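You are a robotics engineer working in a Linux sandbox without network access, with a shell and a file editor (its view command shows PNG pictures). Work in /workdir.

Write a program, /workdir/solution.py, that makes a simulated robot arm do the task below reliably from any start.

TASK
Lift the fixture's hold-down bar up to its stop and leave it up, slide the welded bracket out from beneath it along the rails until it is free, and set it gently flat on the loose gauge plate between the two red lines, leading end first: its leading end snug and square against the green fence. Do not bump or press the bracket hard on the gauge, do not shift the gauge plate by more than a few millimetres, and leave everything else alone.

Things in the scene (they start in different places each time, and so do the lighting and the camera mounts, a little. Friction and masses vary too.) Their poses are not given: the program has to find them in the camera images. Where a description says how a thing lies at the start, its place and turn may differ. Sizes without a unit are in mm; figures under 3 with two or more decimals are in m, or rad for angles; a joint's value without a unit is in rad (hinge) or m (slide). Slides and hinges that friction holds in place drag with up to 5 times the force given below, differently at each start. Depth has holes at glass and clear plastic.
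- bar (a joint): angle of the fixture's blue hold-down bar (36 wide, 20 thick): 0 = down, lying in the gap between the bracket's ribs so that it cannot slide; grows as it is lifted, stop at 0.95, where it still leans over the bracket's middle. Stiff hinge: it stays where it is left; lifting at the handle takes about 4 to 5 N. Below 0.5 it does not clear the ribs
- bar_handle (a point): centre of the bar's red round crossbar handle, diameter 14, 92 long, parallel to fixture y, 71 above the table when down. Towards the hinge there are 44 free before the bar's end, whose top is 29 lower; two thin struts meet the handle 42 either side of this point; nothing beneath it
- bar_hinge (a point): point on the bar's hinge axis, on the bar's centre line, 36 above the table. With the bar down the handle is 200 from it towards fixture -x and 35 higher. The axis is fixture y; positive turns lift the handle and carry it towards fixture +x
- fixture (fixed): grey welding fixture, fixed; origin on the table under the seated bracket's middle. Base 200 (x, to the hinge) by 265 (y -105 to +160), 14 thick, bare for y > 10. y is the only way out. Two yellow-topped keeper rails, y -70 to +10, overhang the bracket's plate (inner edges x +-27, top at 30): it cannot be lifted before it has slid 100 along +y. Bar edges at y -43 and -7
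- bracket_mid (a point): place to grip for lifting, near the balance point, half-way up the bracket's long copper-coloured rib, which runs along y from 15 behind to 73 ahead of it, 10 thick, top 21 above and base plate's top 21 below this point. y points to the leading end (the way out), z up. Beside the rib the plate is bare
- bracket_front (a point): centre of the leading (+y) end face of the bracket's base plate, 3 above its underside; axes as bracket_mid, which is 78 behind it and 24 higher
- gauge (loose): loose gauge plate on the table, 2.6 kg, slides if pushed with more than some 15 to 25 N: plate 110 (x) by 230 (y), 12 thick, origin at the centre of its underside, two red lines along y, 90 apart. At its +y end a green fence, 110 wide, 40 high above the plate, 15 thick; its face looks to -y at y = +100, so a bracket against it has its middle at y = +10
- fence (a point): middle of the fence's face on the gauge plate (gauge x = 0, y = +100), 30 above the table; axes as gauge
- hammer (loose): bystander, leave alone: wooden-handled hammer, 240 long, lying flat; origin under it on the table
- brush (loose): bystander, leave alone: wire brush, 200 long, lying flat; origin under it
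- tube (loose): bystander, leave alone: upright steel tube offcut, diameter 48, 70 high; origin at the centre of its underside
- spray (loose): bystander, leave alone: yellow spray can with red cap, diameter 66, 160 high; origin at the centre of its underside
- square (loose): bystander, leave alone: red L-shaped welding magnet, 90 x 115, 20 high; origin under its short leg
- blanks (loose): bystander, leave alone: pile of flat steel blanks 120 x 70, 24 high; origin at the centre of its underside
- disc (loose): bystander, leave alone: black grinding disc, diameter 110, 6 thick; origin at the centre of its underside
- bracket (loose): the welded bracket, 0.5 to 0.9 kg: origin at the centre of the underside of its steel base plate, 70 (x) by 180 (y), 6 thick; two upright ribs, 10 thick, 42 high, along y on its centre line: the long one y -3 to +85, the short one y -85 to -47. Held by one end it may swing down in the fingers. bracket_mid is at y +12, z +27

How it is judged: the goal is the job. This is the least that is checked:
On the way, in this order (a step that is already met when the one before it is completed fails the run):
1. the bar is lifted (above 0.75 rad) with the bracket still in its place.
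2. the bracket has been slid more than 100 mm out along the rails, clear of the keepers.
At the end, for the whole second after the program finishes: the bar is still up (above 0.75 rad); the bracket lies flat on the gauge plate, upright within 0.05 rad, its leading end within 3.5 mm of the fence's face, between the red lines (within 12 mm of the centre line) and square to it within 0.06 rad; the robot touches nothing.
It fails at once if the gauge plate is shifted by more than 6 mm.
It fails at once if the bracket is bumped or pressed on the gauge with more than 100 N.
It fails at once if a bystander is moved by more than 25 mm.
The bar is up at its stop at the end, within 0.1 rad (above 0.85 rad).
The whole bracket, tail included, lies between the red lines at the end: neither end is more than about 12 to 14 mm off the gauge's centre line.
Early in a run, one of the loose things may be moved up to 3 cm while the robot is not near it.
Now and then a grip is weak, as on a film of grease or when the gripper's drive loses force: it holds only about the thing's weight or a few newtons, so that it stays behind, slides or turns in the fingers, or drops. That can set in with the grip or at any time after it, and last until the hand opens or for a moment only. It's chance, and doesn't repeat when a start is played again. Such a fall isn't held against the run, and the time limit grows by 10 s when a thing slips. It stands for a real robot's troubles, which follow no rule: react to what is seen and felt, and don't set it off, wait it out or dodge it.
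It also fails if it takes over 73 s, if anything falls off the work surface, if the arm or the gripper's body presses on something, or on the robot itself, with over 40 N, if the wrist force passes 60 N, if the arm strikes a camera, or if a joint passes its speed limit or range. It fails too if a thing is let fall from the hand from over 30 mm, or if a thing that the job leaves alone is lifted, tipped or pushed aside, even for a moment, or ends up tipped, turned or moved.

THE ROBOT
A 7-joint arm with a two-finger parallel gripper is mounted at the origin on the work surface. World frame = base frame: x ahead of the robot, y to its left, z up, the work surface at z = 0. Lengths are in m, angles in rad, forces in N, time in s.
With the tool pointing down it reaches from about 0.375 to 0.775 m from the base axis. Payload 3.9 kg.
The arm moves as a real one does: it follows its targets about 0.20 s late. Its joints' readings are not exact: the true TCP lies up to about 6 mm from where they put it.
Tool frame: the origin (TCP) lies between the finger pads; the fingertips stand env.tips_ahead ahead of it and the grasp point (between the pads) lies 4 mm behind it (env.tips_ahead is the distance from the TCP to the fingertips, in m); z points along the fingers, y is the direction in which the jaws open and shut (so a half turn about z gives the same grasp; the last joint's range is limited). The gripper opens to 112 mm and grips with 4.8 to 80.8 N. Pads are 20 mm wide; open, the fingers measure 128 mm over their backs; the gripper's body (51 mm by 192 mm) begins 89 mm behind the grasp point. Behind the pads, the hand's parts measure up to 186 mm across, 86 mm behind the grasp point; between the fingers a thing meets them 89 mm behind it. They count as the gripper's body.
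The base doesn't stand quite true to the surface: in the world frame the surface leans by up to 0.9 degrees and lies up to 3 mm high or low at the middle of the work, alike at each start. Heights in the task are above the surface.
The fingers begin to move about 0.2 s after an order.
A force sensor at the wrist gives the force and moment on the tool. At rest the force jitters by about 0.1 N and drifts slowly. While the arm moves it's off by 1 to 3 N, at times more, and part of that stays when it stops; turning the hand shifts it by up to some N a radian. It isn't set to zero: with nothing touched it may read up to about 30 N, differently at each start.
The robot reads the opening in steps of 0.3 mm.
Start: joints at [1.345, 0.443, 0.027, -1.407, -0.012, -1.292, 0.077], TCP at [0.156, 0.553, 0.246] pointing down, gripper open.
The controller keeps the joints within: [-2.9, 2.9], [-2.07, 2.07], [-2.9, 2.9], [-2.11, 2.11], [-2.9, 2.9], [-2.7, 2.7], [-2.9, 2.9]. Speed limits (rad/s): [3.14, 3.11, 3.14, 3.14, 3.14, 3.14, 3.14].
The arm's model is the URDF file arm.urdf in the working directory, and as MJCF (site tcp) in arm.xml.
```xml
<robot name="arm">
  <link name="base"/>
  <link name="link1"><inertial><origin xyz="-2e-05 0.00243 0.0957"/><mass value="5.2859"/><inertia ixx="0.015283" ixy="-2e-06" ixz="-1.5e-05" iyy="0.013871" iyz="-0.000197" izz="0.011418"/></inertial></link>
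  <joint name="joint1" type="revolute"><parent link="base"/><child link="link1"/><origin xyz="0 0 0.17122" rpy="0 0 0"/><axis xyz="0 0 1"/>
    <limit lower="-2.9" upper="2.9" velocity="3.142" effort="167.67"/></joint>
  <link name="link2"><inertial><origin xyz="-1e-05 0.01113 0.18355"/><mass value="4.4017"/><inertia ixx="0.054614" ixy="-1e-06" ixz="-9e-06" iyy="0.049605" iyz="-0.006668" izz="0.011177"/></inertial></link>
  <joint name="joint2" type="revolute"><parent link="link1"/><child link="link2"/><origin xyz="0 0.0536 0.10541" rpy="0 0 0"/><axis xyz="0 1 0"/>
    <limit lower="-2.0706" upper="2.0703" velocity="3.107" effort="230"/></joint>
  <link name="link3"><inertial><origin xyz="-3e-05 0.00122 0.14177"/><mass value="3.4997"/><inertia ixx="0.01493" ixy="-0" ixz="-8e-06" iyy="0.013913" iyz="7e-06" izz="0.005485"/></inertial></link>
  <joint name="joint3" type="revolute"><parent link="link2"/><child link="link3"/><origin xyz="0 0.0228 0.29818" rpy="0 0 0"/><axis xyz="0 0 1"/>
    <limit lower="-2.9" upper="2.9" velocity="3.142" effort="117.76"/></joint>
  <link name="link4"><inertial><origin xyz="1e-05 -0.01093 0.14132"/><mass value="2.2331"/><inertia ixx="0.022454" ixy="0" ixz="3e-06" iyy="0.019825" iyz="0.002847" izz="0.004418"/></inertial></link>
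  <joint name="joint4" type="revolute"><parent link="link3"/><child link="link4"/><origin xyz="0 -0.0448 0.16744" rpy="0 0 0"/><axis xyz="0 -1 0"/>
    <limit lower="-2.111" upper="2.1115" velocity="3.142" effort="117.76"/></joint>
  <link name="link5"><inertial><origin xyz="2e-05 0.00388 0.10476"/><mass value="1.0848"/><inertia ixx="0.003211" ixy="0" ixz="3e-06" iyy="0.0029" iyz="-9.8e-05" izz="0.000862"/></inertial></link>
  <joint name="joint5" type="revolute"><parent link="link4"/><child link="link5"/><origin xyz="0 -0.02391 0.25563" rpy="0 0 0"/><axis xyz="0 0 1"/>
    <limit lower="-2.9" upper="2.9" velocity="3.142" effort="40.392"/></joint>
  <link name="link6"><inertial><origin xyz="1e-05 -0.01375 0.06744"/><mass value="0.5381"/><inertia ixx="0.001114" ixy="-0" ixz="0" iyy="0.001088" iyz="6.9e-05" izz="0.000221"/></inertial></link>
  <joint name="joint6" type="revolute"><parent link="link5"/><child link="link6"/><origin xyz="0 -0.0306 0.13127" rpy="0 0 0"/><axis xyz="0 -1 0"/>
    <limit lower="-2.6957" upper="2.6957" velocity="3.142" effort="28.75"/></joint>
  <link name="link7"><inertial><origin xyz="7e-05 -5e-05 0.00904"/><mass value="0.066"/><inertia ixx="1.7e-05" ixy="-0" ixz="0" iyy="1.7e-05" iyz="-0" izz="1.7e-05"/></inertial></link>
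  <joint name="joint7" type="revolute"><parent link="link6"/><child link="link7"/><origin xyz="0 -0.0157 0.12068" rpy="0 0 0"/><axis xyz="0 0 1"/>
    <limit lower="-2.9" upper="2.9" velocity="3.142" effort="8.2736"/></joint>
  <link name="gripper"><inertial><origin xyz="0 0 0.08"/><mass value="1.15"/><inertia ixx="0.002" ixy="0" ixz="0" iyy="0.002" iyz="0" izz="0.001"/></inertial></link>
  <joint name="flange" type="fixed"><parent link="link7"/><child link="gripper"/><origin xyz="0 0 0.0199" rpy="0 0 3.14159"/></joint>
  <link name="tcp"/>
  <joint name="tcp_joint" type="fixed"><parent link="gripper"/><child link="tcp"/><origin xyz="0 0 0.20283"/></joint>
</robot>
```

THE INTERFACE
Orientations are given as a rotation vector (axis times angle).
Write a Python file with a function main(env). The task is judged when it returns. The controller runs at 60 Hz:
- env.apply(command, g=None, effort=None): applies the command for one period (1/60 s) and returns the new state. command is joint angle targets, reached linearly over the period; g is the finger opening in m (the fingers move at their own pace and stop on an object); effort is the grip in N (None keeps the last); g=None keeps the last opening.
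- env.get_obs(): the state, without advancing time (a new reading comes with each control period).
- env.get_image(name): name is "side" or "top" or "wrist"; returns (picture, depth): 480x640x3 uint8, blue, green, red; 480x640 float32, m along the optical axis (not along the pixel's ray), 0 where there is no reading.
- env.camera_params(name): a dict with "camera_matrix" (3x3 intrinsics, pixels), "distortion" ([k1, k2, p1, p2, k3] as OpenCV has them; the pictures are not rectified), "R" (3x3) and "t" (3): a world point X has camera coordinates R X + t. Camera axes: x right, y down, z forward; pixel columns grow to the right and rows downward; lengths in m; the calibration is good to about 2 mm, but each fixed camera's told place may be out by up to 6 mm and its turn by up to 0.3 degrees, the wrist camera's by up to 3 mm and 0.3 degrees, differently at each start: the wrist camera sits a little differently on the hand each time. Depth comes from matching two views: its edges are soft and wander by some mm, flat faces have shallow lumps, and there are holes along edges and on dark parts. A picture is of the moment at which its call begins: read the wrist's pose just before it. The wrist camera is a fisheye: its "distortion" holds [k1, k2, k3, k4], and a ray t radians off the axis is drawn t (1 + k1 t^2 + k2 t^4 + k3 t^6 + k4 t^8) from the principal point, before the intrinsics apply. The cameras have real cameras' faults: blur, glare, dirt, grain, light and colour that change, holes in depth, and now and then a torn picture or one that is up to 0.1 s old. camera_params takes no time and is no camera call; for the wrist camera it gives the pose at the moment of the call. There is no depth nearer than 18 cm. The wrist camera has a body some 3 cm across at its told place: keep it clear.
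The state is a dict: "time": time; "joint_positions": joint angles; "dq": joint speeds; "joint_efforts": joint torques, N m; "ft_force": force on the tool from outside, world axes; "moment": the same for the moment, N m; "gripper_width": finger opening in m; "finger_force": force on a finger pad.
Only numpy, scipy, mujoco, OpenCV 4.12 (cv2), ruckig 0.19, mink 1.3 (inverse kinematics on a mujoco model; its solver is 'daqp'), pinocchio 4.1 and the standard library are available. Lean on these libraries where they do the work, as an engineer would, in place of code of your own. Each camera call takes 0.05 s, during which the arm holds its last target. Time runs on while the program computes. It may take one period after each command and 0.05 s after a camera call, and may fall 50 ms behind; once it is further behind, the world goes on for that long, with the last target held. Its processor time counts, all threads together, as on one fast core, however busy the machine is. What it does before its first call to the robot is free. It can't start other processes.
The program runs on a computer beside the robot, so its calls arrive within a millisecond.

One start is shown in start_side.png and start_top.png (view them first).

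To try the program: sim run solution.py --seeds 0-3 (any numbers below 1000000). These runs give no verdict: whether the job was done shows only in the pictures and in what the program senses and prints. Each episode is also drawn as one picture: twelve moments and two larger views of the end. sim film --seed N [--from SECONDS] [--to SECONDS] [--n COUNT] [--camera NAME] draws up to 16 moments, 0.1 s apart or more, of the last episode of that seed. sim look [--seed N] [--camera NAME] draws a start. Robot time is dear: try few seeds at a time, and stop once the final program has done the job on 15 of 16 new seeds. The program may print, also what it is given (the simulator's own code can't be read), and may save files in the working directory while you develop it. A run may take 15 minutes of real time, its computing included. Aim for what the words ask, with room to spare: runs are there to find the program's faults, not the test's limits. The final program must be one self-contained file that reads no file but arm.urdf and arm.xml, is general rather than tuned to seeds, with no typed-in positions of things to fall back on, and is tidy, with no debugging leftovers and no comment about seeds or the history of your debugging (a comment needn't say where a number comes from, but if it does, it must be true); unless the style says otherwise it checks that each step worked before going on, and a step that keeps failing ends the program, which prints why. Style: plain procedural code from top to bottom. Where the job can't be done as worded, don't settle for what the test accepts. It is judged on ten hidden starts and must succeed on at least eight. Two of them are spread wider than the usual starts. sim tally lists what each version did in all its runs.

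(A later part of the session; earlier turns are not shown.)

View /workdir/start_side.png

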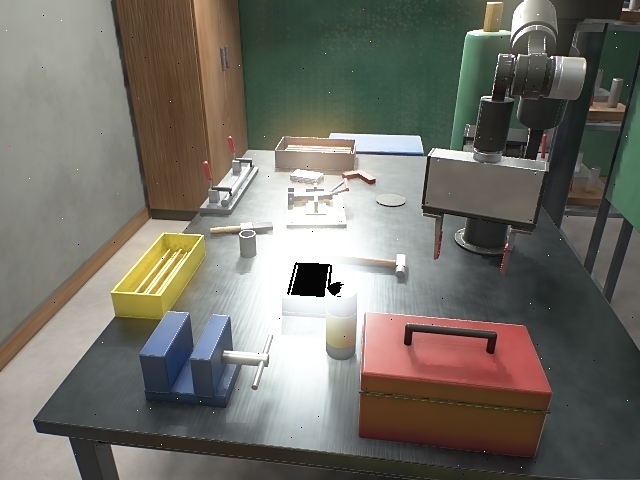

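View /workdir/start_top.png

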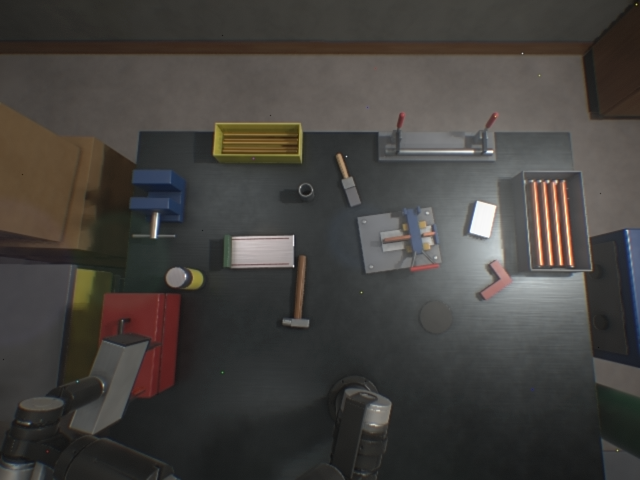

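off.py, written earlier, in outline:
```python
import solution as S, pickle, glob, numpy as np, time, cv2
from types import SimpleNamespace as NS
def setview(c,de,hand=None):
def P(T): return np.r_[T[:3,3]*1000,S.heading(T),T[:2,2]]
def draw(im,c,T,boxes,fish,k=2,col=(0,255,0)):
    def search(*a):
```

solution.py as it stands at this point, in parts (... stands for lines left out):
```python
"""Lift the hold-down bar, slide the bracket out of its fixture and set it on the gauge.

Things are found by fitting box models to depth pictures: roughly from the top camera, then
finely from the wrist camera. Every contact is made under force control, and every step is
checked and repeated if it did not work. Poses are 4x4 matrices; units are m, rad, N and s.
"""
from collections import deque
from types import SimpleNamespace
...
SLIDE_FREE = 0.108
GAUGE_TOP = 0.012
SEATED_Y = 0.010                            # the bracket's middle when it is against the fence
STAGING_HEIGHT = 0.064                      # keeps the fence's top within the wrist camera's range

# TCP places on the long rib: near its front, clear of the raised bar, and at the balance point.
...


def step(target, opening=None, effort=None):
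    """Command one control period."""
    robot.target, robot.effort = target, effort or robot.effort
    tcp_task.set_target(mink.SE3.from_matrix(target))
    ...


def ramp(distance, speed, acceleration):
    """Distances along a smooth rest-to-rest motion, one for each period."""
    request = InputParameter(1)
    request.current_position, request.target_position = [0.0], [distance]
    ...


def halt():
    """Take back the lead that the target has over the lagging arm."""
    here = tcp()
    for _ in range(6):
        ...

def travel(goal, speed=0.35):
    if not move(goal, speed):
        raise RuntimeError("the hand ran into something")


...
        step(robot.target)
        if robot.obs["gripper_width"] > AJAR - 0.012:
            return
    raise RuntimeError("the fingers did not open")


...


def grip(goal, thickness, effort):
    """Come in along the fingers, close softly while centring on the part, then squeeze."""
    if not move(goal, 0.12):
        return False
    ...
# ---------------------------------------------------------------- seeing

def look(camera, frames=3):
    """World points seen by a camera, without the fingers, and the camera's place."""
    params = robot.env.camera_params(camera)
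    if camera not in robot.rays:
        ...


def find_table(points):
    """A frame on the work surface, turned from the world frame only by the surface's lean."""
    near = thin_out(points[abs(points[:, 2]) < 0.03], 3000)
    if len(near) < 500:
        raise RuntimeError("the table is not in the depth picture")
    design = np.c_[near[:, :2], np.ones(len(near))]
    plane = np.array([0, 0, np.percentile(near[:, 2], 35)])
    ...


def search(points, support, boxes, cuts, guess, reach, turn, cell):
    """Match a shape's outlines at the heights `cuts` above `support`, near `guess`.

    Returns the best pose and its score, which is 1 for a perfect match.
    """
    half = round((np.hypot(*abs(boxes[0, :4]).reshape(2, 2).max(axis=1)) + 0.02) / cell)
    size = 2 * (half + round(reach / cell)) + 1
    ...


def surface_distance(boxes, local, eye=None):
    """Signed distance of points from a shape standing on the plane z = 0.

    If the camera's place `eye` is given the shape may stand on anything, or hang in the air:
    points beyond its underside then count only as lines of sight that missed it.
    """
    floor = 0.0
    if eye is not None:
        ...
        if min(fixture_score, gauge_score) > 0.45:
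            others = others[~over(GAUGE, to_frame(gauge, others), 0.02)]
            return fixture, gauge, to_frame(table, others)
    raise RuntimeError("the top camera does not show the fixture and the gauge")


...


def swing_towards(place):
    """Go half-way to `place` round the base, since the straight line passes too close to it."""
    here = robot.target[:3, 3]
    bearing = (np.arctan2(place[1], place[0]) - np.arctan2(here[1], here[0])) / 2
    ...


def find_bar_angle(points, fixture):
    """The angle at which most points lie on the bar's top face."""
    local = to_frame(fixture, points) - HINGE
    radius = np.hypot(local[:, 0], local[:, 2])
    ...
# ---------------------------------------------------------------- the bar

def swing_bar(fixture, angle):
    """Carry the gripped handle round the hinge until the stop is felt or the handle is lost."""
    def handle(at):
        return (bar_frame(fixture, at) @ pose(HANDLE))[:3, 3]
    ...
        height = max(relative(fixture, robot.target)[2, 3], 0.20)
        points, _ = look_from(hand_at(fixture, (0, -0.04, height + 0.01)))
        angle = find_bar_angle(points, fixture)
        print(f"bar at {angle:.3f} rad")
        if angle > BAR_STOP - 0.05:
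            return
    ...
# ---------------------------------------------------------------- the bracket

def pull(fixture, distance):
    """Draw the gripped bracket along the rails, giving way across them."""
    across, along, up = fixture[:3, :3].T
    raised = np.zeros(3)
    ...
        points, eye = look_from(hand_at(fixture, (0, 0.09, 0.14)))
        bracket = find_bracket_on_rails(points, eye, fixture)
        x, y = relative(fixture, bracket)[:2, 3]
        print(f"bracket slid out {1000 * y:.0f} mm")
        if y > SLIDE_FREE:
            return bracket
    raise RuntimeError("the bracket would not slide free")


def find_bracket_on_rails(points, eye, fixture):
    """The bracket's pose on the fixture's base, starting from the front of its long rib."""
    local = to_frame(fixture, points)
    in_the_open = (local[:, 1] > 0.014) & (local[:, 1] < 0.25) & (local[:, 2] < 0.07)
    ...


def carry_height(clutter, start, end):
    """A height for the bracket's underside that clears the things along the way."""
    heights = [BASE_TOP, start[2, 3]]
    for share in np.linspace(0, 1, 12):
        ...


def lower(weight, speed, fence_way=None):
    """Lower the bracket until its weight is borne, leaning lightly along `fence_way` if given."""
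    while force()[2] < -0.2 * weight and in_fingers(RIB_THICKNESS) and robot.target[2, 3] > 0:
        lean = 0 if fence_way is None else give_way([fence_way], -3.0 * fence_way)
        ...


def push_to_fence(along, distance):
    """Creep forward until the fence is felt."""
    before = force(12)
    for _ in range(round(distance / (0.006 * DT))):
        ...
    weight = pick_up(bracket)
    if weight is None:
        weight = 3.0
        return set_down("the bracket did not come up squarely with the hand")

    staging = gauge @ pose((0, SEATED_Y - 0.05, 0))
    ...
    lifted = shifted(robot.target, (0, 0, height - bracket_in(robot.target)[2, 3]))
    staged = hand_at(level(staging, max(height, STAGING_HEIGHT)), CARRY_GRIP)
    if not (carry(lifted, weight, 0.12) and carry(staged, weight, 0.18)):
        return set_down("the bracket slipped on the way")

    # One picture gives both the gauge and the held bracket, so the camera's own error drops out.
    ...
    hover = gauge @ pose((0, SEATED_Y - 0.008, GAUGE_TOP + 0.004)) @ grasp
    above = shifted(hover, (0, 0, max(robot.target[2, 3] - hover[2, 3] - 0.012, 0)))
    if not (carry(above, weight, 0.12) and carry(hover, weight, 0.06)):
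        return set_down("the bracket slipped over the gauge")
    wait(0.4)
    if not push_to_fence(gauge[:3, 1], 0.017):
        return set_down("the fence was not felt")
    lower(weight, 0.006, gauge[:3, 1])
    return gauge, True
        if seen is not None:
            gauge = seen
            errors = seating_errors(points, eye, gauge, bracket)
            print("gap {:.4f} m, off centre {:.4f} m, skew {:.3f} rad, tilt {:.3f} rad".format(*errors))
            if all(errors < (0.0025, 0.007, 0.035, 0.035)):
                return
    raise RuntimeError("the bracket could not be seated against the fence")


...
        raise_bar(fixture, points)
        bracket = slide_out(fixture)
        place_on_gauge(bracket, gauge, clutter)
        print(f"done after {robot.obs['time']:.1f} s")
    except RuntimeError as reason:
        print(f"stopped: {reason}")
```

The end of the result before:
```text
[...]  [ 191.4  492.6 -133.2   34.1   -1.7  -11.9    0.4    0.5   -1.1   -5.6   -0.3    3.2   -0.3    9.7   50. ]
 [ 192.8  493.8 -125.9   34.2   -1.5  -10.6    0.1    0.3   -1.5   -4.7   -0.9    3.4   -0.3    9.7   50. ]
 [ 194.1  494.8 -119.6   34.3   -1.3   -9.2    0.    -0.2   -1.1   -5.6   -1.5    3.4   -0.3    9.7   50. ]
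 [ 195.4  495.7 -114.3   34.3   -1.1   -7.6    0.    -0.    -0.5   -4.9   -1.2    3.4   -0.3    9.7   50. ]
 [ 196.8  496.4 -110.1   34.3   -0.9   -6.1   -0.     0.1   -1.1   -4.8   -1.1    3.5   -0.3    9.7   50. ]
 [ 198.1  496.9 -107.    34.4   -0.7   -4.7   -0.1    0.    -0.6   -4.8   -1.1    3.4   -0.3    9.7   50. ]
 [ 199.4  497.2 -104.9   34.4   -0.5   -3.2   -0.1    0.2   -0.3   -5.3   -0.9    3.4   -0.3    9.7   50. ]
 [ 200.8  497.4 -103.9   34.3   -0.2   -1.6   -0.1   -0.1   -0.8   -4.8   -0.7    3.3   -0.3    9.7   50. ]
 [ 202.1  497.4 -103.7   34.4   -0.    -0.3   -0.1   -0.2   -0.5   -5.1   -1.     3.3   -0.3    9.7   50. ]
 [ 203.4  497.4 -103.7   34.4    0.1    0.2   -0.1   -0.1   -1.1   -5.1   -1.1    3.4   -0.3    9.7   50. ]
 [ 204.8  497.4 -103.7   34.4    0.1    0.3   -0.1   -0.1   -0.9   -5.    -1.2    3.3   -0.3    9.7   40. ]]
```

```bash
cd /workdir; python3 - <<'E'
import pickle,numpy as np
np.set_printoptions(precision=1,suppress=True,linewidth=200)
L=pickle.load(open('data/r_17821_25253.pkl','rb'))['L']
s=np.where((L[:,0]>27.1)&(L[:,0]<29.8))[0]; i=s[np.linalg.norm(L[s,7:10],axis=1).argmax()]; l=L[i-8:i+12]
print(np.c_[l[:,0]*100,l[:,1:4]*1000,(l[:,4:7]-l[:,1:4])*1000,l[:,7:10],l[:,10:13]*10,l[:,13]*1000,l[:,14]])
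E
```

```text
[[2786.7  496.7  -60.9   64.1   -2.7  -34.6   -1.4   -1.4   -0.1   -9.2    1.     1.6   -0.5    9.7   75. ]
 [2788.3  496.9  -58.    64.3   -2.7  -34.6   -1.4   -1.    -0.4   -8.3    1.     1.6   -0.5    9.7   75. ]
 [2790.   497.2  -55.    64.5   -2.7  -34.6   -1.4   -0.     0.6   -7.8    1.1    1.6   -0.5    9.7   75. ]
 [2791.7  497.4  -52.    64.8   -2.6  -34.6   -1.4   -0.6    0.3   -9.4    1.     1.9   -0.6    9.7   75. ]
 [2793.3  497.7  -49.    65.    -2.6  -34.7   -1.3   -1.8    0.2   -7.8    0.8    2.6   -0.5    9.7   75. ]
 [2795.   497.9  -46.    65.2   -2.5  -34.7   -1.3   -0.     0.8   -6.4    0.7    2.2   -0.5    9.7   63.1]
 [2796.7  498.2  -43.    65.4   -2.4  -34.7   -1.3    0.7    0.4   -5.5    0.7    1.8   -0.5    9.7   58. ]
 [2798.3  498.4  -40.1   65.6   -2.3  -34.7   -1.2    0.4    0.    -5.3    0.7    2.    -0.5    9.7   55.7]
 [2800.   498.6  -37.1   65.8   -2.3  -34.7   -1.3    5.3   -0.3  -19.4    1.1   -7.3   -0.4    9.7   75.1]
 [2801.7  498.9  -34.1   66.    -2.3  -34.7   -1.3   -0.8    1.1   -9.8    3.2    3.4   -0.5    9.7   75. ]
 [2803.3  499.1  -31.1   66.2   -2.3  -34.8   -1.3    0.8   -1.6   -7.8   -0.7    1.2   -0.4    9.7   75. ]
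 [2805.   499.4  -28.1   66.4   -2.3  -34.8   -1.4   -0.8   -2.6   -9.5    0.4    1.9   -0.4    9.7   75. ]
 [2806.7  499.6  -25.2   66.6   -2.2  -34.7   -1.4   -1.3   -0.4   -7.8    2.2    3.8   -0.5    9.7   75. ]
 [2808.3  499.9  -22.2   66.8   -2.1  -34.8   -1.4   -0.1   -0.3   -8.2    0.9    0.4   -0.5    9.7   75. ]
 [2810.   500.1  -19.2   67.    -2.   -34.8   -1.4   -1.1   -0.3   -7.5    0.5    2.5   -0.5    9.7   75. ]
 [2811.7  500.4  -16.2   67.2   -1.9  -34.8   -1.4   -1.3   -0.3   -8.     1.1    2.3   -0.5    9.7   75. ]
 [2813.3  500.6  -13.2   67.4   -1.7  -34.8   -1.4   -0.5   -1.3   -8.6    1.3    1.4   -0.5    9.7   75. ]
 [2815.   500.9  -10.2   67.6   -1.6  -34.8   -1.4   -0.9   -1.4   -8.8    0.8    1.5   -0.4    9.7   75. ]
 [2816.7  501.1   -7.3   67.8   -1.5  -34.8   -1.4   -0.8   -0.6   -8.7    0.8    1.6   -0.6    9.7   75. ]
 [2818.3  501.4   -4.3   68.1   -1.4  -34.8   -1.4   -0.9   -0.4   -8.2    1.2    1.8   -0.5    9.7   75. ]]
```

```bash
cd /workdir; cat > solution.py <<'E'
"""Lift the hold-down bar, slide the bracket out of its fixture and set it on the gauge.

Things are found by fitting box models to depth pictures: roughly from the top camera, then
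finely from the wrist camera. Contacts are made under force control, and each step is checked
and repeated if it did not work. Poses are 4x4 matrices; units are m, rad, N and s.
"""
from collections import deque
from types import SimpleNamespace

import cv2
import mink
import mujoco
import numpy as np
from ruckig import InputParameter, Ruckig, Trajectory
from scipy.optimize import least_squares
from scipy.spatial.transform import Rotation

DT = 1 / 60
TRIES = 4

# Shapes are upright boxes (x from, x to, y from, y to, top) in the thing's own frame.
# The first box of each is its base plate.
BRACKET = 1e-3 * np.array([(-35, 35, -90, 90, 6), (-5, 5, -3, 85, 48), (-5, 5, -85, -47, 48)])
GAUGE = 1e-3 * np.array([(-55, 55, -115, 115, 12), (-55, 55, 100, 115, 52)])
BASE_TOP = 0.014
LOADED_FIXTURE = np.vstack([
    1e-3 * np.array([(-100, 100, -105, 160, 14),                            # base
                     (-62, 96, -43, -7, 43),                                # bar, down
                     (27, 51, -70, 10, 30), (-51, -27, -70, 10, 30),        # keepers
                     (76, 100, -7, 3, 58), (76, 100, -53, -43, 58)]),       # hinge cheeks
    BRACKET + (0, 0, 0, 0, BASE_TOP)])
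FIXTURE_CUTS = (0.007, 0.034)               # heights at which the outlines are telling
GAUGE_CUTS = (0.006, 0.030)
BRACKET_CUTS = (0.033,)

HINGE = np.array([0.088, -0.025, 0.036])    # in the fixture's frame
HANDLE = np.array([-0.200, 0.0, 0.035])     # from the hinge, with the bar down
BAR_RADIUS = np.linalg.norm(HANDLE)
BAR_FACE = 0.006                            # the bar's top face above the hinge axis
BAR_STOP = 0.95
HANDLE_THICKNESS = 0.014

RIB_THICKNESS = 0.010
RIB_FRONT, RIB_TOP = BRACKET[1, 3:]
PLATE_FRONT, PLATE_TOP = BRACKET[0, 3:]
SLIDE_GOAL = 0.120
SLIDE_FREE = 0.108
PULL_GRIP = (0.0, 0.066, 0.021)             # TCP near the rib's front, clear of the raised bar
CARRY_GRIP = (0.0, 0.008, 0.021)            # TCP near the balance point

GAUGE_TOP = GAUGE[0, 4]
FENCE_FACE = GAUGE[1, 2]
SEATED_Y = FENCE_FACE - PLATE_FRONT
STAGING_HEIGHT = 0.064                      # keeps the fence's top within the wrist camera's range

# Gap to the fence, either end off the centre line, skew and tilt.
SEATING_AIM = (0.0025, 0.007, 0.035, 0.035)
SEATING_LIMIT = (0.0035, 0.012, 0.06, 0.05)
LAST_RESEAT = 57.0                          # later, there is no time to better a passable seating

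OPEN = 0.112
AJAR = 0.040
GIVE = 6e-4                                 # m/s that the hand yields for each N
BUMP = 20.0                                 # force that ends a free move
OVERLOAD = 42.0                             # force that ends a lift or a pull

model = mujoco.MjModel.from_xml_path("arm.xml")
commanded = mink.Configuration(model)
measured = mink.Configuration(model)
tcp_task = mink.FrameTask("tcp", "site", position_cost=1.0, orientation_cost=0.1)
elbow_task = mink.PostureTask(model, cost=[0, 0, 0.003, 0, 0, 0, 0])
elbow_task.set_target(np.zeros(7))
ik_limits = [mink.ConfigurationLimit(model, min_distance_from_limits=0.04),
             mink.VelocityLimit(model, {f"joint{i}": 2.0 for i in range(1, 8)})]

robot = SimpleNamespace(env=None, obs=None, target=None, effort=0.0, zero=np.zeros(3),
                        forces=deque(maxlen=12), rays={})
load = SimpleNamespace(weight=0.0, grasp=None)      # grasp: the hand in the held bracket's frame


# ---------------------------------------------------------------- poses

def pose(xyz=(0, 0, 0), rotvec=(0, 0, 0)):
    T = np.eye(4)
    T[:3, :3] = Rotation.from_rotvec(rotvec).as_matrix()
    T[:3, 3] = xyz
    return T


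def shifted(T, world_offset):
    return pose(world_offset) @ T


def relative(frame, T):
    return np.linalg.solve(frame, T)


def to_frame(frame, points):
    return (points - frame[:3, 3]) @ frame[:3, :3]


def heading(T):
    return np.arctan2(T[1, 0], T[0, 0])


def tilt(T):
    return np.arccos(np.clip(T[2, 2], -1, 1))


def level(T, height):
    return pose((T[0, 3], T[1, 3], height), (0, 0, heading(T)))


def hand_at(xyz):
    """The hand pointing down in some frame, jaws along its x and camera towards its +y."""
    T = pose(xyz)
    T[:3, :3] = [[0, 1, 0], [1, 0, 0], [0, 0, -1]]
    return T


def drawn_back(hand, distance):
    return hand @ pose((0, 0, -distance))


# ---------------------------------------------------------------- moving and feeling

def tcp():
    measured.update(robot.obs["joint_positions"])
    return measured.get_transform_frame_to_world("tcp", "site").as_matrix()


def force(samples=3):
    return np.mean(list(robot.forces)[-samples:], axis=0) - robot.zero


def zero_force():
    robot.zero = np.mean(robot.forces, axis=0)


def step(target, opening=None, effort=None):
    """Command one control period."""
    robot.target, robot.effort = target, effort or robot.effort
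    tcp_task.set_target(mink.SE3.from_matrix(target))
    velocity = mink.solve_ik(commanded, [tcp_task, elbow_task], DT, "daqp", 1e-6, limits=ik_limits)
    commanded.integrate_inplace(velocity, DT)
    robot.obs = robot.env.apply(commanded.q, opening, effort)
    robot.forces.append(robot.obs["ft_force"])


def wait(seconds):
    for _ in range(round(seconds / DT)):
        step(robot.target)


def halt():
    """Take back the lead that the target has over the lagging arm."""
    step(tcp())
    wait(0.1)


def ramp(distance, speed, acceleration):
    """Distances along a smooth rest-to-rest motion, one for each period."""
    request = InputParameter(1)
    request.current_position, request.target_position = [0.0], [distance]
    request.max_velocity, request.max_acceleration = [speed], [acceleration]
    request.max_jerk = [10 * acceleration]
    trajectory = Trajectory(1)
    Ruckig(1).calculate(request, trajectory)
    times = np.arange(DT, trajectory.duration, DT)
    return [trajectory.at_time(t)[0][0] for t in times] + [distance]


def move(goal, speed, stop=None):
    """Go straight to `goal`. On a bump, or if `stop` says so, halt and return False."""
    start, limit = robot.target, BUMP + np.linalg.norm(force())
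    shift = goal[:3, 3] - start[:3, 3]
    turn = Rotation.from_matrix(goal[:3, :3] @ start[:3, :3].T).as_rotvec()
    length = max(np.linalg.norm(shift), 0.25 * np.linalg.norm(turn), 1e-4)
    for done in ramp(length, speed, min(4 * speed, 1.2)):
        target = pose(rotvec=turn * done / length) @ start
        target[:3, 3] = start[:3, 3] + shift * done / length
        step(target)
        if np.linalg.norm(force()) > min(limit, OVERLOAD) or (stop and stop()):
            halt()
            return False
    return True


def travel(goal, speed=0.35):
    if not move(goal, speed):
        raise RuntimeError("the hand ran into something")


def swing_towards(place):
    """Go half-way to `place` round the base, since the straight line passes too close to it."""
    here = robot.target[:3, 3]
    bearing = (np.arctan2(place[1], place[0]) - np.arctan2(here[1], here[0])) / 2
    halfway = robot.target.copy()
    halfway[:3, 3] = Rotation.from_rotvec((0, 0, bearing)).apply(here) * (0.9, 0.9, 1)
    travel(halfway)


def give_way(axis, wanted=0.0):
    """One period's shift along `axis` that brings the force along it towards `wanted`."""
    return axis * np.clip(force() @ axis - wanted, -30, 30) * GIVE * DT


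def set_opening(opening):
    step(robot.target, opening, 40.0)


def in_fingers(thickness):
    return abs(robot.obs["gripper_width"] - thickness) < 0.004


def held_firmly(thickness):
    return in_fingers(thickness) and robot.obs["finger_force"] > 0.85 * robot.effort


def grip(goal, thickness, effort):
    """Come in along the fingers, close softly while centring on the part, then squeeze."""
    set_opening(AJAR)
    travel(drawn_back(goal, 0.055))
    while robot.obs["gripper_width"] > AJAR + 0.02 and robot.obs["finger_force"] < 1:
        step(robot.target)
    if not move(goal, 0.12):
        return False
    wait(0.35)
    if np.linalg.norm(force()) > 0.5 * BUMP:
        return False
    zero_force()
    jaws = goal[:3, 1]
    for _ in range(90):
        step(shifted(robot.target, give_way(jaws)), 0.0, 10.0)
        if robot.obs["gripper_width"] < thickness + 0.001:
            break
    for squeeze in np.r_[np.linspace(10, effort, 15), np.full(15, effort)]:
        step(shifted(robot.target, give_way(jaws)), 0.0, squeeze)
    return held_firmly(thickness)


def let_go(clearance):
    """Open the fingers and draw them back."""
    set_opening(AJAR)
    for _ in range(90):
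        step(robot.target)
        if robot.obs["gripper_width"] > AJAR - 0.012:
            travel(drawn_back(robot.target, clearance), 0.25)
            return
    raise RuntimeError("the fingers did not open")


# ---------------------------------------------------------------- depth pictures and shapes

def look(camera):
    """World points seen by a camera, without the fingers, and the camera's place."""
    params = robot.env.camera_params(camera)
    if camera not in robot.rays:
        pixels = np.mgrid[:480, :640][::-1].reshape(2, -1).T[:, None].astype(float, order="C")
        undistort = cv2.fisheye.undistortPoints if camera == "wrist" else cv2.undistortPoints
        flat = undistort(pixels, params["camera_matrix"], params["distortion"])[:, 0]
        robot.rays[camera] = np.c_[flat, np.ones(len(flat))]
    depth = np.sort([robot.env.get_image(camera)[1].ravel() for _ in range(3)], axis=0)[1]
    seen = depth > 0
    points = (robot.rays[camera][seen] * depth[seen, None] - params["t"]) @ params["R"]
    in_tool = to_frame(tcp(), points)
    fingers = (in_tool[:, 2] < robot.env.tips_ahead + 0.003) & (abs(in_tool[:, 0]) < 0.02)
    return points[~fingers], -params["R"].T @ params["t"]


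def observe(viewpoint, name, recognise, *known):
    """Recognise something with the wrist camera, from beside the viewpoint too if need be."""
    for offset in (0, 0, 0), (0, 0.03, -0.02), (0, -0.03, -0.02), (0, 0, -0.06):
        set_opening(OPEN)
        travel(viewpoint @ pose(offset))
        wait(0.4)
        zero_force()
        found = recognise(*look("wrist"), *known)
        if found is not None:
            return found
    raise RuntimeError(f"the wrist camera does not show {name}")


def thin_out(points, count):
    return points[np.random.default_rng(0).permutation(len(points))[:count]]


def robust_linear_fit(design, values, start):
    for scale in (0.004, 0.0015):
        start = least_squares(lambda p: design @ p - values, start, lambda p: design,
                              loss="cauchy", f_scale=scale).x
    return start


def find_table(points):
    """A frame on the work surface, turned from the world frame only by the surface's lean."""
    near = thin_out(points[abs(points[:, 2]) < 0.03], 3000)
    if len(near) < 500:
        raise RuntimeError("the table is not in the depth picture")
    slope_x, slope_y, height = robust_linear_fit(np.c_[near[:, :2], np.ones(len(near))], near[:, 2],
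                                                 [0, 0, np.percentile(near[:, 2], 35)])
    return pose((0, 0, height), (slope_y, -slope_x, 0))


def shape_height(boxes, x, y):
    return np.max([top * ((x > x0) & (x < x1) & (y > y0) & (y < y1))
                   for x0, x1, y0, y1, top in boxes], axis=0)


def over(boxes, local, margin):
    """Which points lie over a shape's base plate, widened by `margin`."""
    x0, x1, y0, y1, _ = boxes[0] + margin * np.array([-1, 1, -1, 1, 0])
    return (local[:, 0] > x0) & (local[:, 0] < x1) & (local[:, 1] > y0) & (local[:, 1] < y1)


def search(points, support, boxes, cuts, guess, reach, turn, cell=0.003):
    """Match a shape's outlines at the heights `cuts` above `support`, near `guess`.

    Returns the best pose and its score, which is 1 for a perfect match.
    """
    half = round((np.hypot(*abs(boxes[0, :4]).reshape(2, 2).max(axis=1)) + 0.02) / cell)
    size = 2 * (half + round(reach / cell)) + 1
    guess = relative(support, guess)
    corner = guess[:2, 3] - cell * (size // 2)
    local = to_frame(support, points)
    index = np.rint((local[:, :2] - corner) / cell).astype(int)
    keep = ((index >= 0) & (index < size)).all(axis=1)
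    index = index[keep] @ (size, 1)
    count = np.maximum(np.bincount(index, minlength=size * size), 1)
    above = [np.bincount(index, np.sign(local[keep, 2] - cut), size * size) / count for cut in cuts]
    scene = np.float32(above).T.reshape(size, size, -1).copy()

    grid = cell * np.mgrid[-half:half + 1, -half:half + 1].reshape(2, -1).T
    best_score, best = -np.inf, None
    for yaw in heading(guess) + np.arange(-turn, turn, 12 * cell):
        own = grid @ pose(rotvec=(0, 0, yaw))[:2, :2]
        heights, window = shape_height(boxes, *own.T), over(boxes, own, 0.015)
        layers = [(heights > cut, window & (heights <= cut)) for cut in cuts]
        template = np.float32([high / high.sum() - low / low.sum() for high, low in layers])
        template = template.T.reshape(2 * half + 1, 2 * half + 1, -1).copy()
        _, score, _, (column, row) = cv2.minMaxLoc(cv2.matchTemplate(scene, template, cv2.TM_CCORR))
        if score > best_score:
            place = corner + cell * (np.array([row, column]) + half)
            best_score, best = score, pose((*place, 0), (0, 0, yaw))
    return support @ best, best_score / (2 * len(cuts))


def surface_distance(boxes, local, eye):
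    """Signed distance of points from a shape standing on the plane z = 0.

    If the camera's place `eye` is given the shape may stand on anything, or hang in the air:
    points beyond its underside then count only as lines of sight that missed it.
    """
    floor = 0.0
    if eye is not None:
        floor = 0.002
        share = (eye[2] - floor) / (eye[2] - np.minimum(local[:, 2], floor))
        local = eye + (local - eye) * share[:, None]
    x, y, z = local.T
    distance = z - floor
    for x0, x1, y0, y1, top in boxes:
        beyond = np.array([np.maximum(x0 - x, x - x1), np.maximum(y0 - y, y - y1), z - top])
        to_box = np.linalg.norm(np.maximum(beyond, 0), axis=0) + np.minimum(beyond.max(axis=0), 0)
        distance = np.minimum(distance, to_box)
    return distance


def fit(points, boxes, guess, eye=None, scales=(0.003, 0.001), freedoms=6):
    """Refine a shape's pose in the first `freedoms` of its x, y, z and its turns about them.

    Also returns the share of the points over the shape that lie on it.
    """
    def changed(T, change):
        return T @ pose(*np.pad(change, (0, 6 - freedoms)).reshape(2, 3))

    def distances(T):
        seen_from = None if eye is None else to_frame(T, eye)
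        return surface_distance(boxes, to_frame(T, cloud), seen_from)

    points = points[over(boxes, to_frame(guess, points), 0.04)]
    for scale in scales:
        cloud = thin_out(points[over(boxes, to_frame(guess, points), 0.015)], 6000)
        if len(cloud) < 300:
            return guess, 0.0
        result = least_squares(lambda change: distances(changed(guess, change)), np.zeros(freedoms),
                               loss="cauchy", f_scale=scale, ftol=1e-4, max_nfev=15,
                               x_scale=[1, 1, 1, 10, 10, 10][:freedoms])
        guess = changed(guess, result.x)
    cloud = cloud[over(boxes, to_frame(guess, cloud), -0.002)]
    return guess, np.sum(abs(distances(guess)) < 0.0025) / max(len(cloud), 300)


# ---------------------------------------------------------------- recognising the things
# Each see_ function returns None if the picture does not show its thing well enough.

def survey():
    """Rough poses of the fixture and the gauge, and the points of everything else, from above."""
    mid_reach = pose((0.575, 0, 0))
    for _ in range(TRIES):
        points, _ = look("top")
        table = find_table(points)
        poses, scores = [], []
        for boxes, cuts in (LOADED_FIXTURE, FIXTURE_CUTS), (GAUGE, GAUGE_CUTS):
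            found, score = search(points, table, boxes, cuts, mid_reach, 0.55, np.pi, 0.008)
            points = points[~over(boxes, to_frame(found, points), 0.02)]
            poses.append(found)
            scores.append(score)
        if min(scores) > 0.45:
            return *poses, to_frame(table, points)
    raise RuntimeError("the top camera does not show the fixture and the gauge")


def see_bar_angle(points, eye, fixture):
    """The angle at which most points lie on the bar's top face."""
    local = to_frame(fixture, points) - HINGE
    radius = np.hypot(local[:, 0], local[:, 2])
    near = (abs(local[:, 1]) < 0.012) & (radius > 0.05) & (radius < 0.14)
    angles = np.arctan2(local[near, 2], -local[near, 0]) - np.arcsin(BAR_FACE / radius[near])
    agree = abs(angles - np.arange(-0.01, BAR_STOP + 0.1, 0.01)[:, None]) < 0.025
    best = agree[agree.sum(axis=1).argmax()]
    return np.median(angles[best]) if best.sum() > 200 else None


def see_fixture(points, eye, guess):
    """The fixture's pose and its bar's angle."""
    fixture, _ = search(points, find_table(points), LOADED_FIXTURE, FIXTURE_CUTS, guess, 0.04, 0.2)
    fixture, quality = fit(points, LOADED_FIXTURE, fixture)
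    angle = see_bar_angle(points, eye, fixture)
    return (fixture, angle) if quality > 0.6 and angle is not None else None


def see_bracket_on_rails(points, eye, fixture):
    """The bracket's pose on the fixture's base, starting from the front of its long rib."""
    local = to_frame(fixture, points)
    past_keepers = (local[:, 1] > 0.014) & (local[:, 1] < 0.25) & (local[:, 2] < 0.07)
    on_rib = past_keepers & (abs(local[:, 0]) < 0.02) & (local[:, 2] > BASE_TOP + RIB_TOP - 0.006)
    if on_rib.sum() < 30:
        return None
    x, y = np.median(local[on_rib, 0]), np.percentile(local[on_rib, 1], 99) - RIB_FRONT
    bracket, quality = fit(points[past_keepers], BRACKET, fixture @ pose((x, y, BASE_TOP)), eye)
    return bracket if quality > 0.7 else None


def see_bracket(points, eye, guess, reach=0.12, turn=0.9):
    """The pose of the bracket lying near `guess`, perhaps aslant on something."""
    table = find_table(points)
    best, best_quality = None, 0.7
    for height in (0.0, 0.013, 0.026):
        support = shifted(table, (0, 0, height))
        bracket, score = search(points, support, BRACKET, BRACKET_CUTS, guess, reach, turn)
        if score > 0.4:
            bracket = onto_plate(points, bracket, -0.08, 0.08)
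            bracket, quality = fit(points, BRACKET, bracket, eye, (0.008, 0.003, 0.001))
            if quality > best_quality:
                best, best_quality = bracket, quality
    return best


def onto_plate(points, bracket, y_from, y_to):
    """Raise and tip a rough bracket pose until its plate lies in the points beside the ribs."""
    local = to_frame(bracket, points)
    x, y, z = local.T
    beside = local[(abs(abs(x) - 0.019) < 0.010) & (y > y_from) & (y < y_to) & (abs(z) < 0.06)]
    if len(beside) < 100:
        return bracket
    beside = thin_out(beside, 1500)
    slope_x, slope_y, height = robust_linear_fit(np.c_[beside[:, :2], np.ones(len(beside))],
                                                 beside[:, 2], [0, 0, np.median(beside[:, 2])])
    return bracket @ pose((0, 0, height - PLATE_TOP), (np.arctan(slope_y), -np.arctan(slope_x), 0))


def see_held_bracket(points, eye):
    """The pose of the bracket in the fingers, which leave it free only to slide and to nod."""
    unslipped = tcp() @ np.linalg.inv(hand_at(CARRY_GRIP))
    slip = relative(unslipped, onto_plate(points, unslipped, 0.02, 0.07))
    nod, sunk = np.arctan2(slip[2, 1], slip[1, 1]), min(slip[2, 3], 0)
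    swing = (CARRY_GRIP[2] - sunk) * np.sin(nod)
    guess = unslipped @ pose((0, swing, slip[2, 3] + swing * np.tan(nod)), (nod, 0, 0))
    held, quality = fit(points, BRACKET, guess, eye, (0.008, 0.003, 0.001), freedoms=4)
    x, y, z = relative(held, tcp())[:3, 3]
    return held if quality > 0.7 and abs(x) < 0.008 and -0.015 < y < 0.05 and z < 0.06 else None


def see_gauge(points, guess, bracket):
    """The gauge's pose, from the points that are not on the bracket."""
    local = to_frame(bracket, points)
    on_bracket = over(BRACKET, local, 0.006) & (local[:, 1] < RIB_FRONT) & (local[:, 2] > -0.004)
    points = points[~on_bracket]
    gauge, _ = search(points, find_table(points), GAUGE, GAUGE_CUTS, guess, 0.06, 0.36)
    gauge, quality = fit(points, GAUGE, gauge)
    return gauge if quality > 0.6 and tilt(gauge) < 0.06 else None


def see_seating(points, eye, bracket, gauge):
    """The poses of the bracket and of the gauge on which it has been set down."""
    off_fence = points[to_frame(gauge, points)[:, 1] < FENCE_FACE - 0.010]
    bracket = see_bracket(off_fence, eye, bracket, 0.04, 0.2)
    gauge = None if bracket is None else see_gauge(points, gauge, bracket)
    return None if gauge is None else (bracket, gauge)


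# ---------------------------------------------------------------- 1. lifting the bar

def handle_place(fixture, angle):
    return fixture @ pose(HINGE, (0, angle, 0)) @ pose(HANDLE, (0, -angle, 0))


def swing_bar(fixture, angle):
    """Carry the gripped handle round the hinge until the stop is felt or the handle is lost."""
    axis = fixture[:3, 1]
    down = fixture[:3, :3] @ HANDLE / BAR_RADIUS
    centre = tcp()[:3, 3] - BAR_RADIUS * Rotation.from_rotvec(axis * angle).apply(down)
    speed, drags = 0.0, deque(maxlen=40)
    while angle < BAR_STOP + 0.25 and in_fingers(HANDLE_THICKNESS):
        outward = (tcp()[:3, 3] - centre) / BAR_RADIUS
        reached = np.arctan2(np.cross(down, outward) @ axis, down @ outward)
        drag = -force() @ np.cross(axis, outward)
        at_stop = reached > BAR_STOP - 0.03 and len(drags) > 20 and drag > np.median(drags) + 5
        if at_stop or reached > BAR_STOP + 0.08 or np.linalg.norm(force()) > OVERLOAD:
            break
        drags.append(drag)
        speed = min(np.clip(3 * BAR_RADIUS * (BAR_STOP - angle), 0.02, 0.09), speed + 0.12 * DT)
        ahead = angle + speed * DT / BAR_RADIUS
        along_arc = (handle_place(fixture, ahead) - handle_place(fixture, angle))[:3, 3]
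        step(shifted(robot.target, along_arc + give_way(outward) + give_way(axis)))
        angle = ahead
    halt()


def raise_bar(fixture, angle):
    for _ in range(TRIES):
        # Leaning the hand away from the base lets it reach a handle that lies close to the base.
        goal = handle_place(fixture, angle) @ pose(rotvec=(0, 0.12, 0)) @ hand_at((0, 0, -0.010))
        if grip(goal, HANDLE_THICKNESS, 60.0):
            swing_bar(fixture, angle)
        let_go(0.035)
        height = max(relative(fixture, robot.target)[2, 3], 0.20) + 0.01
        angle = observe(fixture @ hand_at((0, -0.04, height)), "the bar", see_bar_angle, fixture)
        print(f"bar at {angle:.3f} rad")
        if angle > BAR_STOP - 0.04:
            return
    raise RuntimeError("the bar would not come up to its stop")


# ---------------------------------------------------------------- 2. sliding the bracket out

def pull(fixture, distance):
    """Draw the gripped bracket along the rails, giving way across them."""
    across, along, up = fixture[:3, :3].T
    raised = np.zeros(3)
    for advance in np.diff(ramp(distance, 0.07, 0.06), prepend=0):
        # Upwards the hand yields like a spring, so that it does not ride up into the keepers.
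        rise = 1.5 * give_way(up, -3.0) - raised * DT / 0.4
        raised += rise
        step(shifted(robot.target, along * advance + give_way(across) + rise))
        if np.linalg.norm(force()) > OVERLOAD or not in_fingers(RIB_THICKNESS):
            halt()
            return
    wait(0.2)


def slide_out(fixture):
    """Returns the pose of the freed bracket."""
    x, y = 0.0, 0.0
    viewpoint = fixture @ hand_at((0, 0.09, 0.14))      # ahead of the raised handle
    travel(fixture @ hand_at((0, PULL_GRIP[1], relative(fixture, robot.target)[2, 3])))
    for _ in range(TRIES):
        if grip(fixture @ pose((x, y, BASE_TOP)) @ hand_at(PULL_GRIP), RIB_THICKNESS, 50.0):
            pull(fixture, SLIDE_GOAL - y)
        let_go(0.05)
        bracket = observe(viewpoint, "the bracket on the fixture", see_bracket_on_rails, fixture)
        x, y = relative(fixture, bracket)[:2, 3]
        print(f"bracket slid out {1000 * y:.0f} mm")
        if y > SLIDE_FREE:
            return bracket
    raise RuntimeError("the bracket would not slide free")


# ---------------------------------------------------------------- 3. setting it on the gauge

def bracket_in(hand):
    return hand @ np.linalg.inv(load.grasp)


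def look_at_load():
    """Note how the bracket sits in the fingers, if that can be seen. Returns the points seen."""
    points, eye = look("wrist")
    held = see_held_bracket(points, eye)
    if held is not None:
        load.grasp = relative(held, tcp())
    return points


def pick_up(bracket):
    """Grip the bracket near its balance point, lift it a little and weigh it."""
    load.grasp, load.weight = hand_at(CARRY_GRIP), 3.5      # a lower bound until it is weighed
    if not grip(bracket @ load.grasp, RIB_THICKNESS, 75.0):
        return False
    if not move(shifted(robot.target, (0, 0, 0.016) - 0.003 * bracket[:3, 1]), 0.05):
        return False
    wait(0.45)
    weight = -force(8)[2]
    if weight < load.weight or not held_firmly(RIB_THICKNESS):
        return False
    load.weight = weight
    look_at_load()
    slip = hand_at(CARRY_GRIP) @ np.linalg.inv(load.grasp)
    return slip[2, 3] > -0.009 and tilt(slip) < 0.08


def load_changed():
    surprise = np.linalg.norm(force(10) + (0, 0, load.weight))
    return surprise > 0.6 * load.weight or not held_firmly(RIB_THICKNESS)


def carry(goal, speed):
    """Bring the held bracket to `goal`. False if it can't be held or meets something."""
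    for _ in range(TRIES):
        if move(goal @ load.grasp, speed, load_changed):
            return True
        wait(0.3)                           # the force reads true only at rest
        if load_changed():
            return False
        # It is held, but may have sunk in the fingers: bring it back to where it should be.
        meant = bracket_in(robot.target)
        look_at_load()
        if not move(meant @ load.grasp, 0.08, load_changed):
            return False
    return False


def carry_height(clutter, start, end):
    """A height for the bracket's underside that clears the things along the way."""
    heights = [BASE_TOP, start[2, 3]]
    for share in np.linspace(0, 1, 12):
        place = (1 - share) * start[:3, 3] + share * end[:3, 3]
        yaw = heading(start) + share * heading(relative(start, end))
        below = clutter[over(BRACKET, to_frame(pose(place, (0, 0, yaw)), clutter), 0.04), 2]
        if len(below) > 10:
            heights.append(np.sort(below)[-10])
    return max(heights) + 0.022


def push_to_fence(along, distance):
    """Creep forward until the fence is felt."""
    before, advance = force(12), 0.006 * DT
    for _ in range(round(distance / advance)):
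        step(shifted(robot.target, along * advance))
        if (before - force()) @ along > 3.0:
            return True
        if not held_firmly(RIB_THICKNESS):
            break
    return False


def lower(speed, fence_way=None):
    """Lower the bracket until its weight is borne, leaning lightly along `fence_way` if given."""
    while force()[2] < -0.2 * load.weight and in_fingers(RIB_THICKNESS) and robot.target[2, 3] > 0:
        lean = 0 if fence_way is None else give_way(fence_way, -3.0)
        step(shifted(robot.target, np.array([0, 0, -speed * DT]) + lean))
    halt()


def bring_to_fence(bracket, gauge, clutter):
    """Take the bracket from where it lies and hold it just over the gauge, against the fence.

    Returns the gauge's pose and what went wrong, if anything.
    """
    if not pick_up(bracket):
        return gauge, "the bracket did not come up squarely with the hand"

    staging = gauge @ pose((0, SEATED_Y - 0.05, 0))
    height = carry_height(clutter, bracket, staging)
    if not (carry(level(bracket_in(robot.target), height), 0.12)
            and carry(level(staging, max(height, STAGING_HEIGHT)), 0.18)):
        return gauge, "the bracket slipped on the way"

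    # One picture gives both the gauge and the held bracket, so the camera's own error drops out.
    wait(0.4)
    points = look_at_load()
    seen = see_gauge(points, gauge, bracket_in(tcp()))
    if seen is None:
        return gauge, "the wrist camera does not show the gauge"
    gauge = seen

    hover = gauge @ pose((0, SEATED_Y - 0.008, GAUGE_TOP + 0.004))
    if not (carry(hover @ pose((0, -0.004, 0.025)), 0.12) and carry(hover, 0.06)):
        return gauge, "the bracket slipped over the gauge"
    wait(0.4)
    return gauge, None if push_to_fence(gauge[:3, 1], 0.017) else "the fence was not felt"


def seating_errors(bracket, gauge):
    local = relative(gauge, bracket)
    front, tail = (local @ (0, y, 0, 1) for y in (PLATE_FRONT, -PLATE_FRONT))
    return np.array([FENCE_FACE - front[1], max(abs(front[0]), abs(tail[0])),
                     abs(heading(local)), tilt(local)])


def set_on_gauge(bracket, gauge, clutter):
    for _ in range(TRIES):
        gauge, trouble = bring_to_fence(bracket, gauge, clutter)
        if trouble:
            print(trouble)
            lower(0.02)
        else:
            lower(0.006, gauge[:3, 1])
        bracket = bracket_in(tcp())
        let_go(0.05)

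        if trouble:
            viewpoint = level(bracket, 0) @ hand_at((0, -0.02, 0.19))
            bracket = observe(viewpoint, "the bracket upright", see_bracket, bracket)
            continue
        viewpoint = gauge @ hand_at((0, -0.01, 0.13))
        bracket, gauge = observe(viewpoint, "the bracket on the gauge", see_seating, bracket, gauge)
        errors = seating_errors(bracket, gauge)
        print("gap {:.4f} m, off centre {:.4f} m, skew {:.3f} rad, tilt {:.3f} rad".format(*errors))
        if all(errors < (SEATING_AIM if robot.obs["time"] < LAST_RESEAT else SEATING_LIMIT)):
            return
    raise RuntimeError("the bracket could not be seated against the fence")


def main(env):
    robot.env, robot.obs = env, env.get_obs()
    commanded.update(robot.obs["joint_positions"])
    robot.target = tcp()
    wait(0.2)
    zero_force()
    try:
        fixture, gauge, clutter = survey()
        swing_towards(fixture[:3, 3])
        viewpoint = fixture @ hand_at((-0.02, -0.09, 0.20))
        fixture, angle = observe(viewpoint, "the fixture", see_fixture, fixture)
        raise_bar(fixture, angle)
        bracket = slide_out(fixture)
        set_on_gauge(bracket, gauge, clutter)
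        print(f"done after {robot.obs['time']:.1f} s")
    except RuntimeError as reason:
        print(f"stopped: {reason}")
E
cat > syn.py <<'E'
from off import *
import sys
rng=np.random.default_rng(0)
D=pickle.load(open('data/r_17821_25253.pkl','rb')); V=[v for v in D['V'] if v['n']=='wrist']; v=V[-1]
c0=v['c']; Tc=np.eye(4); Tc[:3,:3]=c0['R'].T; Tc[:3,3]=-c0['R'].T@c0['t']; mount=S.relative(v['hand'],Tc)
setview(c0,v['de'][0]); S.look('wrist'); rays=S.robot.rays['wrist']
def render(hand,objs,mask):
    T=hand@mount; d=rays@T[:3,:3].T; o=T[:3,3]; dep=np.where(d[:,2]<0,-o[2]/d[:,2],0)
    for B,boxes in objs:
        oo=S.to_frame(B,o); dd=d@B[:3,:3]
        for x0,x1,y0,y1,z in boxes:
            a=([x0,y0,0]-oo)/dd; b=([x1,y1,z]-oo)/dd; tn=np.minimum(a,b).max(1); tf=np.maximum(a,b).min(1)
            dep=np.where((tn<tf)&(tn>0)&(tn<dep),tn,dep)
    dep=dep.reshape(480,640).astype('f4'); raw=dep.copy(); dep=cv2.GaussianBlur(dep,(0,0),.9)+rng.normal(0,.0006,dep.shape)
    disp=11.4/np.maximum(raw,.05); u=np.arange(640)-disp; sh=u>np.minimum.accumulate(u[:,::-1],1)[:,::-1]+.5
    dep[sh|(raw<.18)|mask|(raw>1)]=0
    c=dict(c0,R=T[:3,:3].T,t=-T[:3,:3].T@T[:3,3]); setview(c,dep,(hand[:3,3],hand[:3,:3])); S.robot.rays={'wrist':rays}; return S.look('wrist')
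mask=cv2.medianBlur((v['de'][0]==0).astype('u1'),9)>0; mask[:240]=False
print('lost')
for i in range(24):
    rv=rng.uniform(-1,1,2)*[.3,.5]*(i%3>0); z=abs(np.sin(rv[0]))*.09+abs(np.sin(rv[1]))*.035
    B=S.pose((.55+rng.uniform(-.03,.03),.1+rng.uniform(-.07,.05),z),(0,0,rng.uniform(-.6,.6)))@S.pose(rotvec=(*rv,0))
    G=S.pose((.55,.36,0)); H=S.pose((.42,.1+rng.uniform(-.05,.05),0),(0,0,1.57))
    g=S.pose((.55,.1,.04)); p,eye=render(S.level(g,0)@S.hand_at((0,-.02,.19)),[(B,S.BRACKET),(G,S.GAUGE)]+([(H,np.array([(-.014,.014,-.12,.12,min(.025,z))]))] if z>.01 else []),mask)
    t=time.process_time(); r=S.see_bracket(p,eye,g); print(rv,round(z,3),None if r is None else P(S.relative(B,r)),round(time.process_time()-t,2))
print('held')
vv=V[-2]; mask=cv2.medianBlur((vv['de'][0]==0).astype('u1'),9)>0; mask[:235]=False
for i in range(16):
    hand=S.pose((.55,.3,.064))@S.hand_at(S.CARRY_GRIP); nod=rng.uniform(-.3,.55)*(i%4>0); sink=rng.uniform(0,.025)
    B=S.pose((.55,.3,.064))@S.pose(S.CARRY_GRIP,(nod,0,0))@S.pose(-np.array(S.CARRY_GRIP)-(0,rng.uniform(-.004,.004),sink))
    p,eye=render(hand,[(B,S.BRACKET),(S.pose((.55,.34,0)),S.GAUGE)],mask); r=S.see_held_bracket(p,eye); print(round(nod,2),round(sink,3),None if r is None else P(S.relative(B,r)))
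E
OMP_NUM_THREADS=1 python3 syn.py 2>&1 | grep -v Warn
```

```text
lost
[ 0. -0.] 0.0 [-0.0427 -0.3483 -0.0108  0.0004 -0.0005  0.0002] 0.17
[ 0.0968 -0.3442] 0.021 [-0.2609 -0.2582  0.0436 -0.0011  0.0042  0.0014] 0.31
[-0.0066  0.1493] 0.006 [ 0.2174 -0.0828  0.0007  0.0016 -0.0015 -0.0005] 0.18
[0. 0.] 0.0 [ 0.3703 -0.0828 -0.0199 -0.0006  0.0006 -0.0001] 0.19
[-0.2211  0.0604] 0.022 [ 0.5891  1.5333  0.0124  0.0057 -0.0001 -0.0035] 0.33
[-0.1473  0.1369] 0.018 [ 0.1389  0.2012  0.0035  0.0002 -0.0006 -0.0001] 0.22
[ 0. -0.] 0.0 [ 0.0329 -0.1973 -0.0284 -0.0012 -0.0008  0.0005] 0.18
[-0.0932 -0.1519] 0.014 [-0.3316  0.1321  0.0557 -0.0026  0.004  -0.0021] 0.23
[-0.0567  0.4774] 0.021 [ 0.4497 -0.441   0.2092  0.0003 -0.0133 -0.0021] 0.33
[-0.  0.] 0.0 [ 0.1805 -0.3191  0.0044  0.0029 -0.0001  0.    ] 0.18
[-0.1316  0.1979] 0.019 [ 0.2325 -0.1933  0.0153  0.0015 -0.0016 -0.0001] 0.23
[ 0.0297 -0.1034] 0.006 [-0.1277 -0.5288 -0.0034 -0.0002  0.0006  0.0001] 0.17
[-0.  0.] 0.0 [ 0.0929 -0.4023 -0.018   0.0019 -0.0006  0.0004] 0.17
[ 0.0313 -0.3415] 0.015 [-0.2844 -0.4012  0.0894 -0.0014  0.0052  0.0015] 0.25
[0.247  0.4496] 0.037 [ 0.1753 -0.4433  0.0454  0.0005 -0.0032  0.0003] 0.42
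[-0.  0.] 0.0 [ 0.3191 -0.156  -0.0175 -0.0001  0.0014  0.0004] 0.18
[-0.2342 -0.0451] 0.022 [ 0.5663  0.0755 -0.0089  0.0021  0.0021 -0.0007] 0.22
[ 0.2578 -0.3907] 0.036 [-0.2252 -0.3459  0.1036 -0.0009  0.0055  0.0007] 0.28
[-0.  0.] 0.0 [ 0.4952 -0.3154  0.0009  0.0016  0.0005  0.0005] 0.18
[-0.0001  0.4214] 0.014 [ 0.6752 -0.296   0.4136  0.0003 -0.0235 -0.0006] 0.21
[0.2856 0.4151] 0.039 [ 0.2705 -0.3964  0.0747  0.0005 -0.0064  0.0006] 0.42
[ 0. -0.] 0.0 [ 0.1404 -0.5676 -0.0108  0.0005  0.0001 -0.0004] 0.18
[0.2952 0.0645] 0.028 [ 0.3041 -0.4637  0.026   0.0014 -0.0011  0.0003] 0.24
[0.1783 0.3984] 0.03 [ 0.0736 -0.4333  0.0438 -0.0002 -0.002   0.0004] 0.25
held
0.0 0.017 [ 0.1548 -1.0814 -0.0032  0.      0.     -0.0003]
0.1 0.025 [ 0.1781 -0.6831 -0.026   0.      0.     -0.0007]
0.29 0.011 [ 0.1225  0.3546 -0.0145  0.      0.     -0.0003]
-0.1 0.007 [ 0.1396 -0.9351 -0.0594  0.      0.     -0.0006]
0.0 0.003 [ 0.1094 -1.0777 -0.0008  0.      0.      0.    ]
0.44 0.023 [ 0.2794 -7.1278  0.0021  0.      0.      0.0001]
0.04 0.009 [ 0.1515 -1.057   0.0229  0.      0.      0.    ]
-0.01 0.019 [ 0.1278 -1.2161 -0.0323  0.      0.     -0.0008]
0.0 0.02 [ 0.1705 -0.9127 -0.0146  0.      0.     -0.0001]
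0.32 0.015 [ 0.1483 -0.2789 -0.0049  0.      0.      0.    ]
-0.21 0.023 [-0.0237 -0.6902 -0.0038  0.      0.     -0.0001]
-0.2 0.008 [ 0.1935 -0.9068 -0.0147  0.      0.     -0.0002]
0.0 0.017 [ 0.1205 -0.981   0.0365  0.      0.      0.0006]
-0.06 0.009 [ 0.1567 -0.8158 -0.0285  0.      0.     -0.0005]
0.27 0.008 [ 0.1118  0.3636 -0.0398  0.      0.     -0.0008]
-0.11 0.012 [ 0.1854 -0.9059 -0.0248  0.      0.      0.    ]
```

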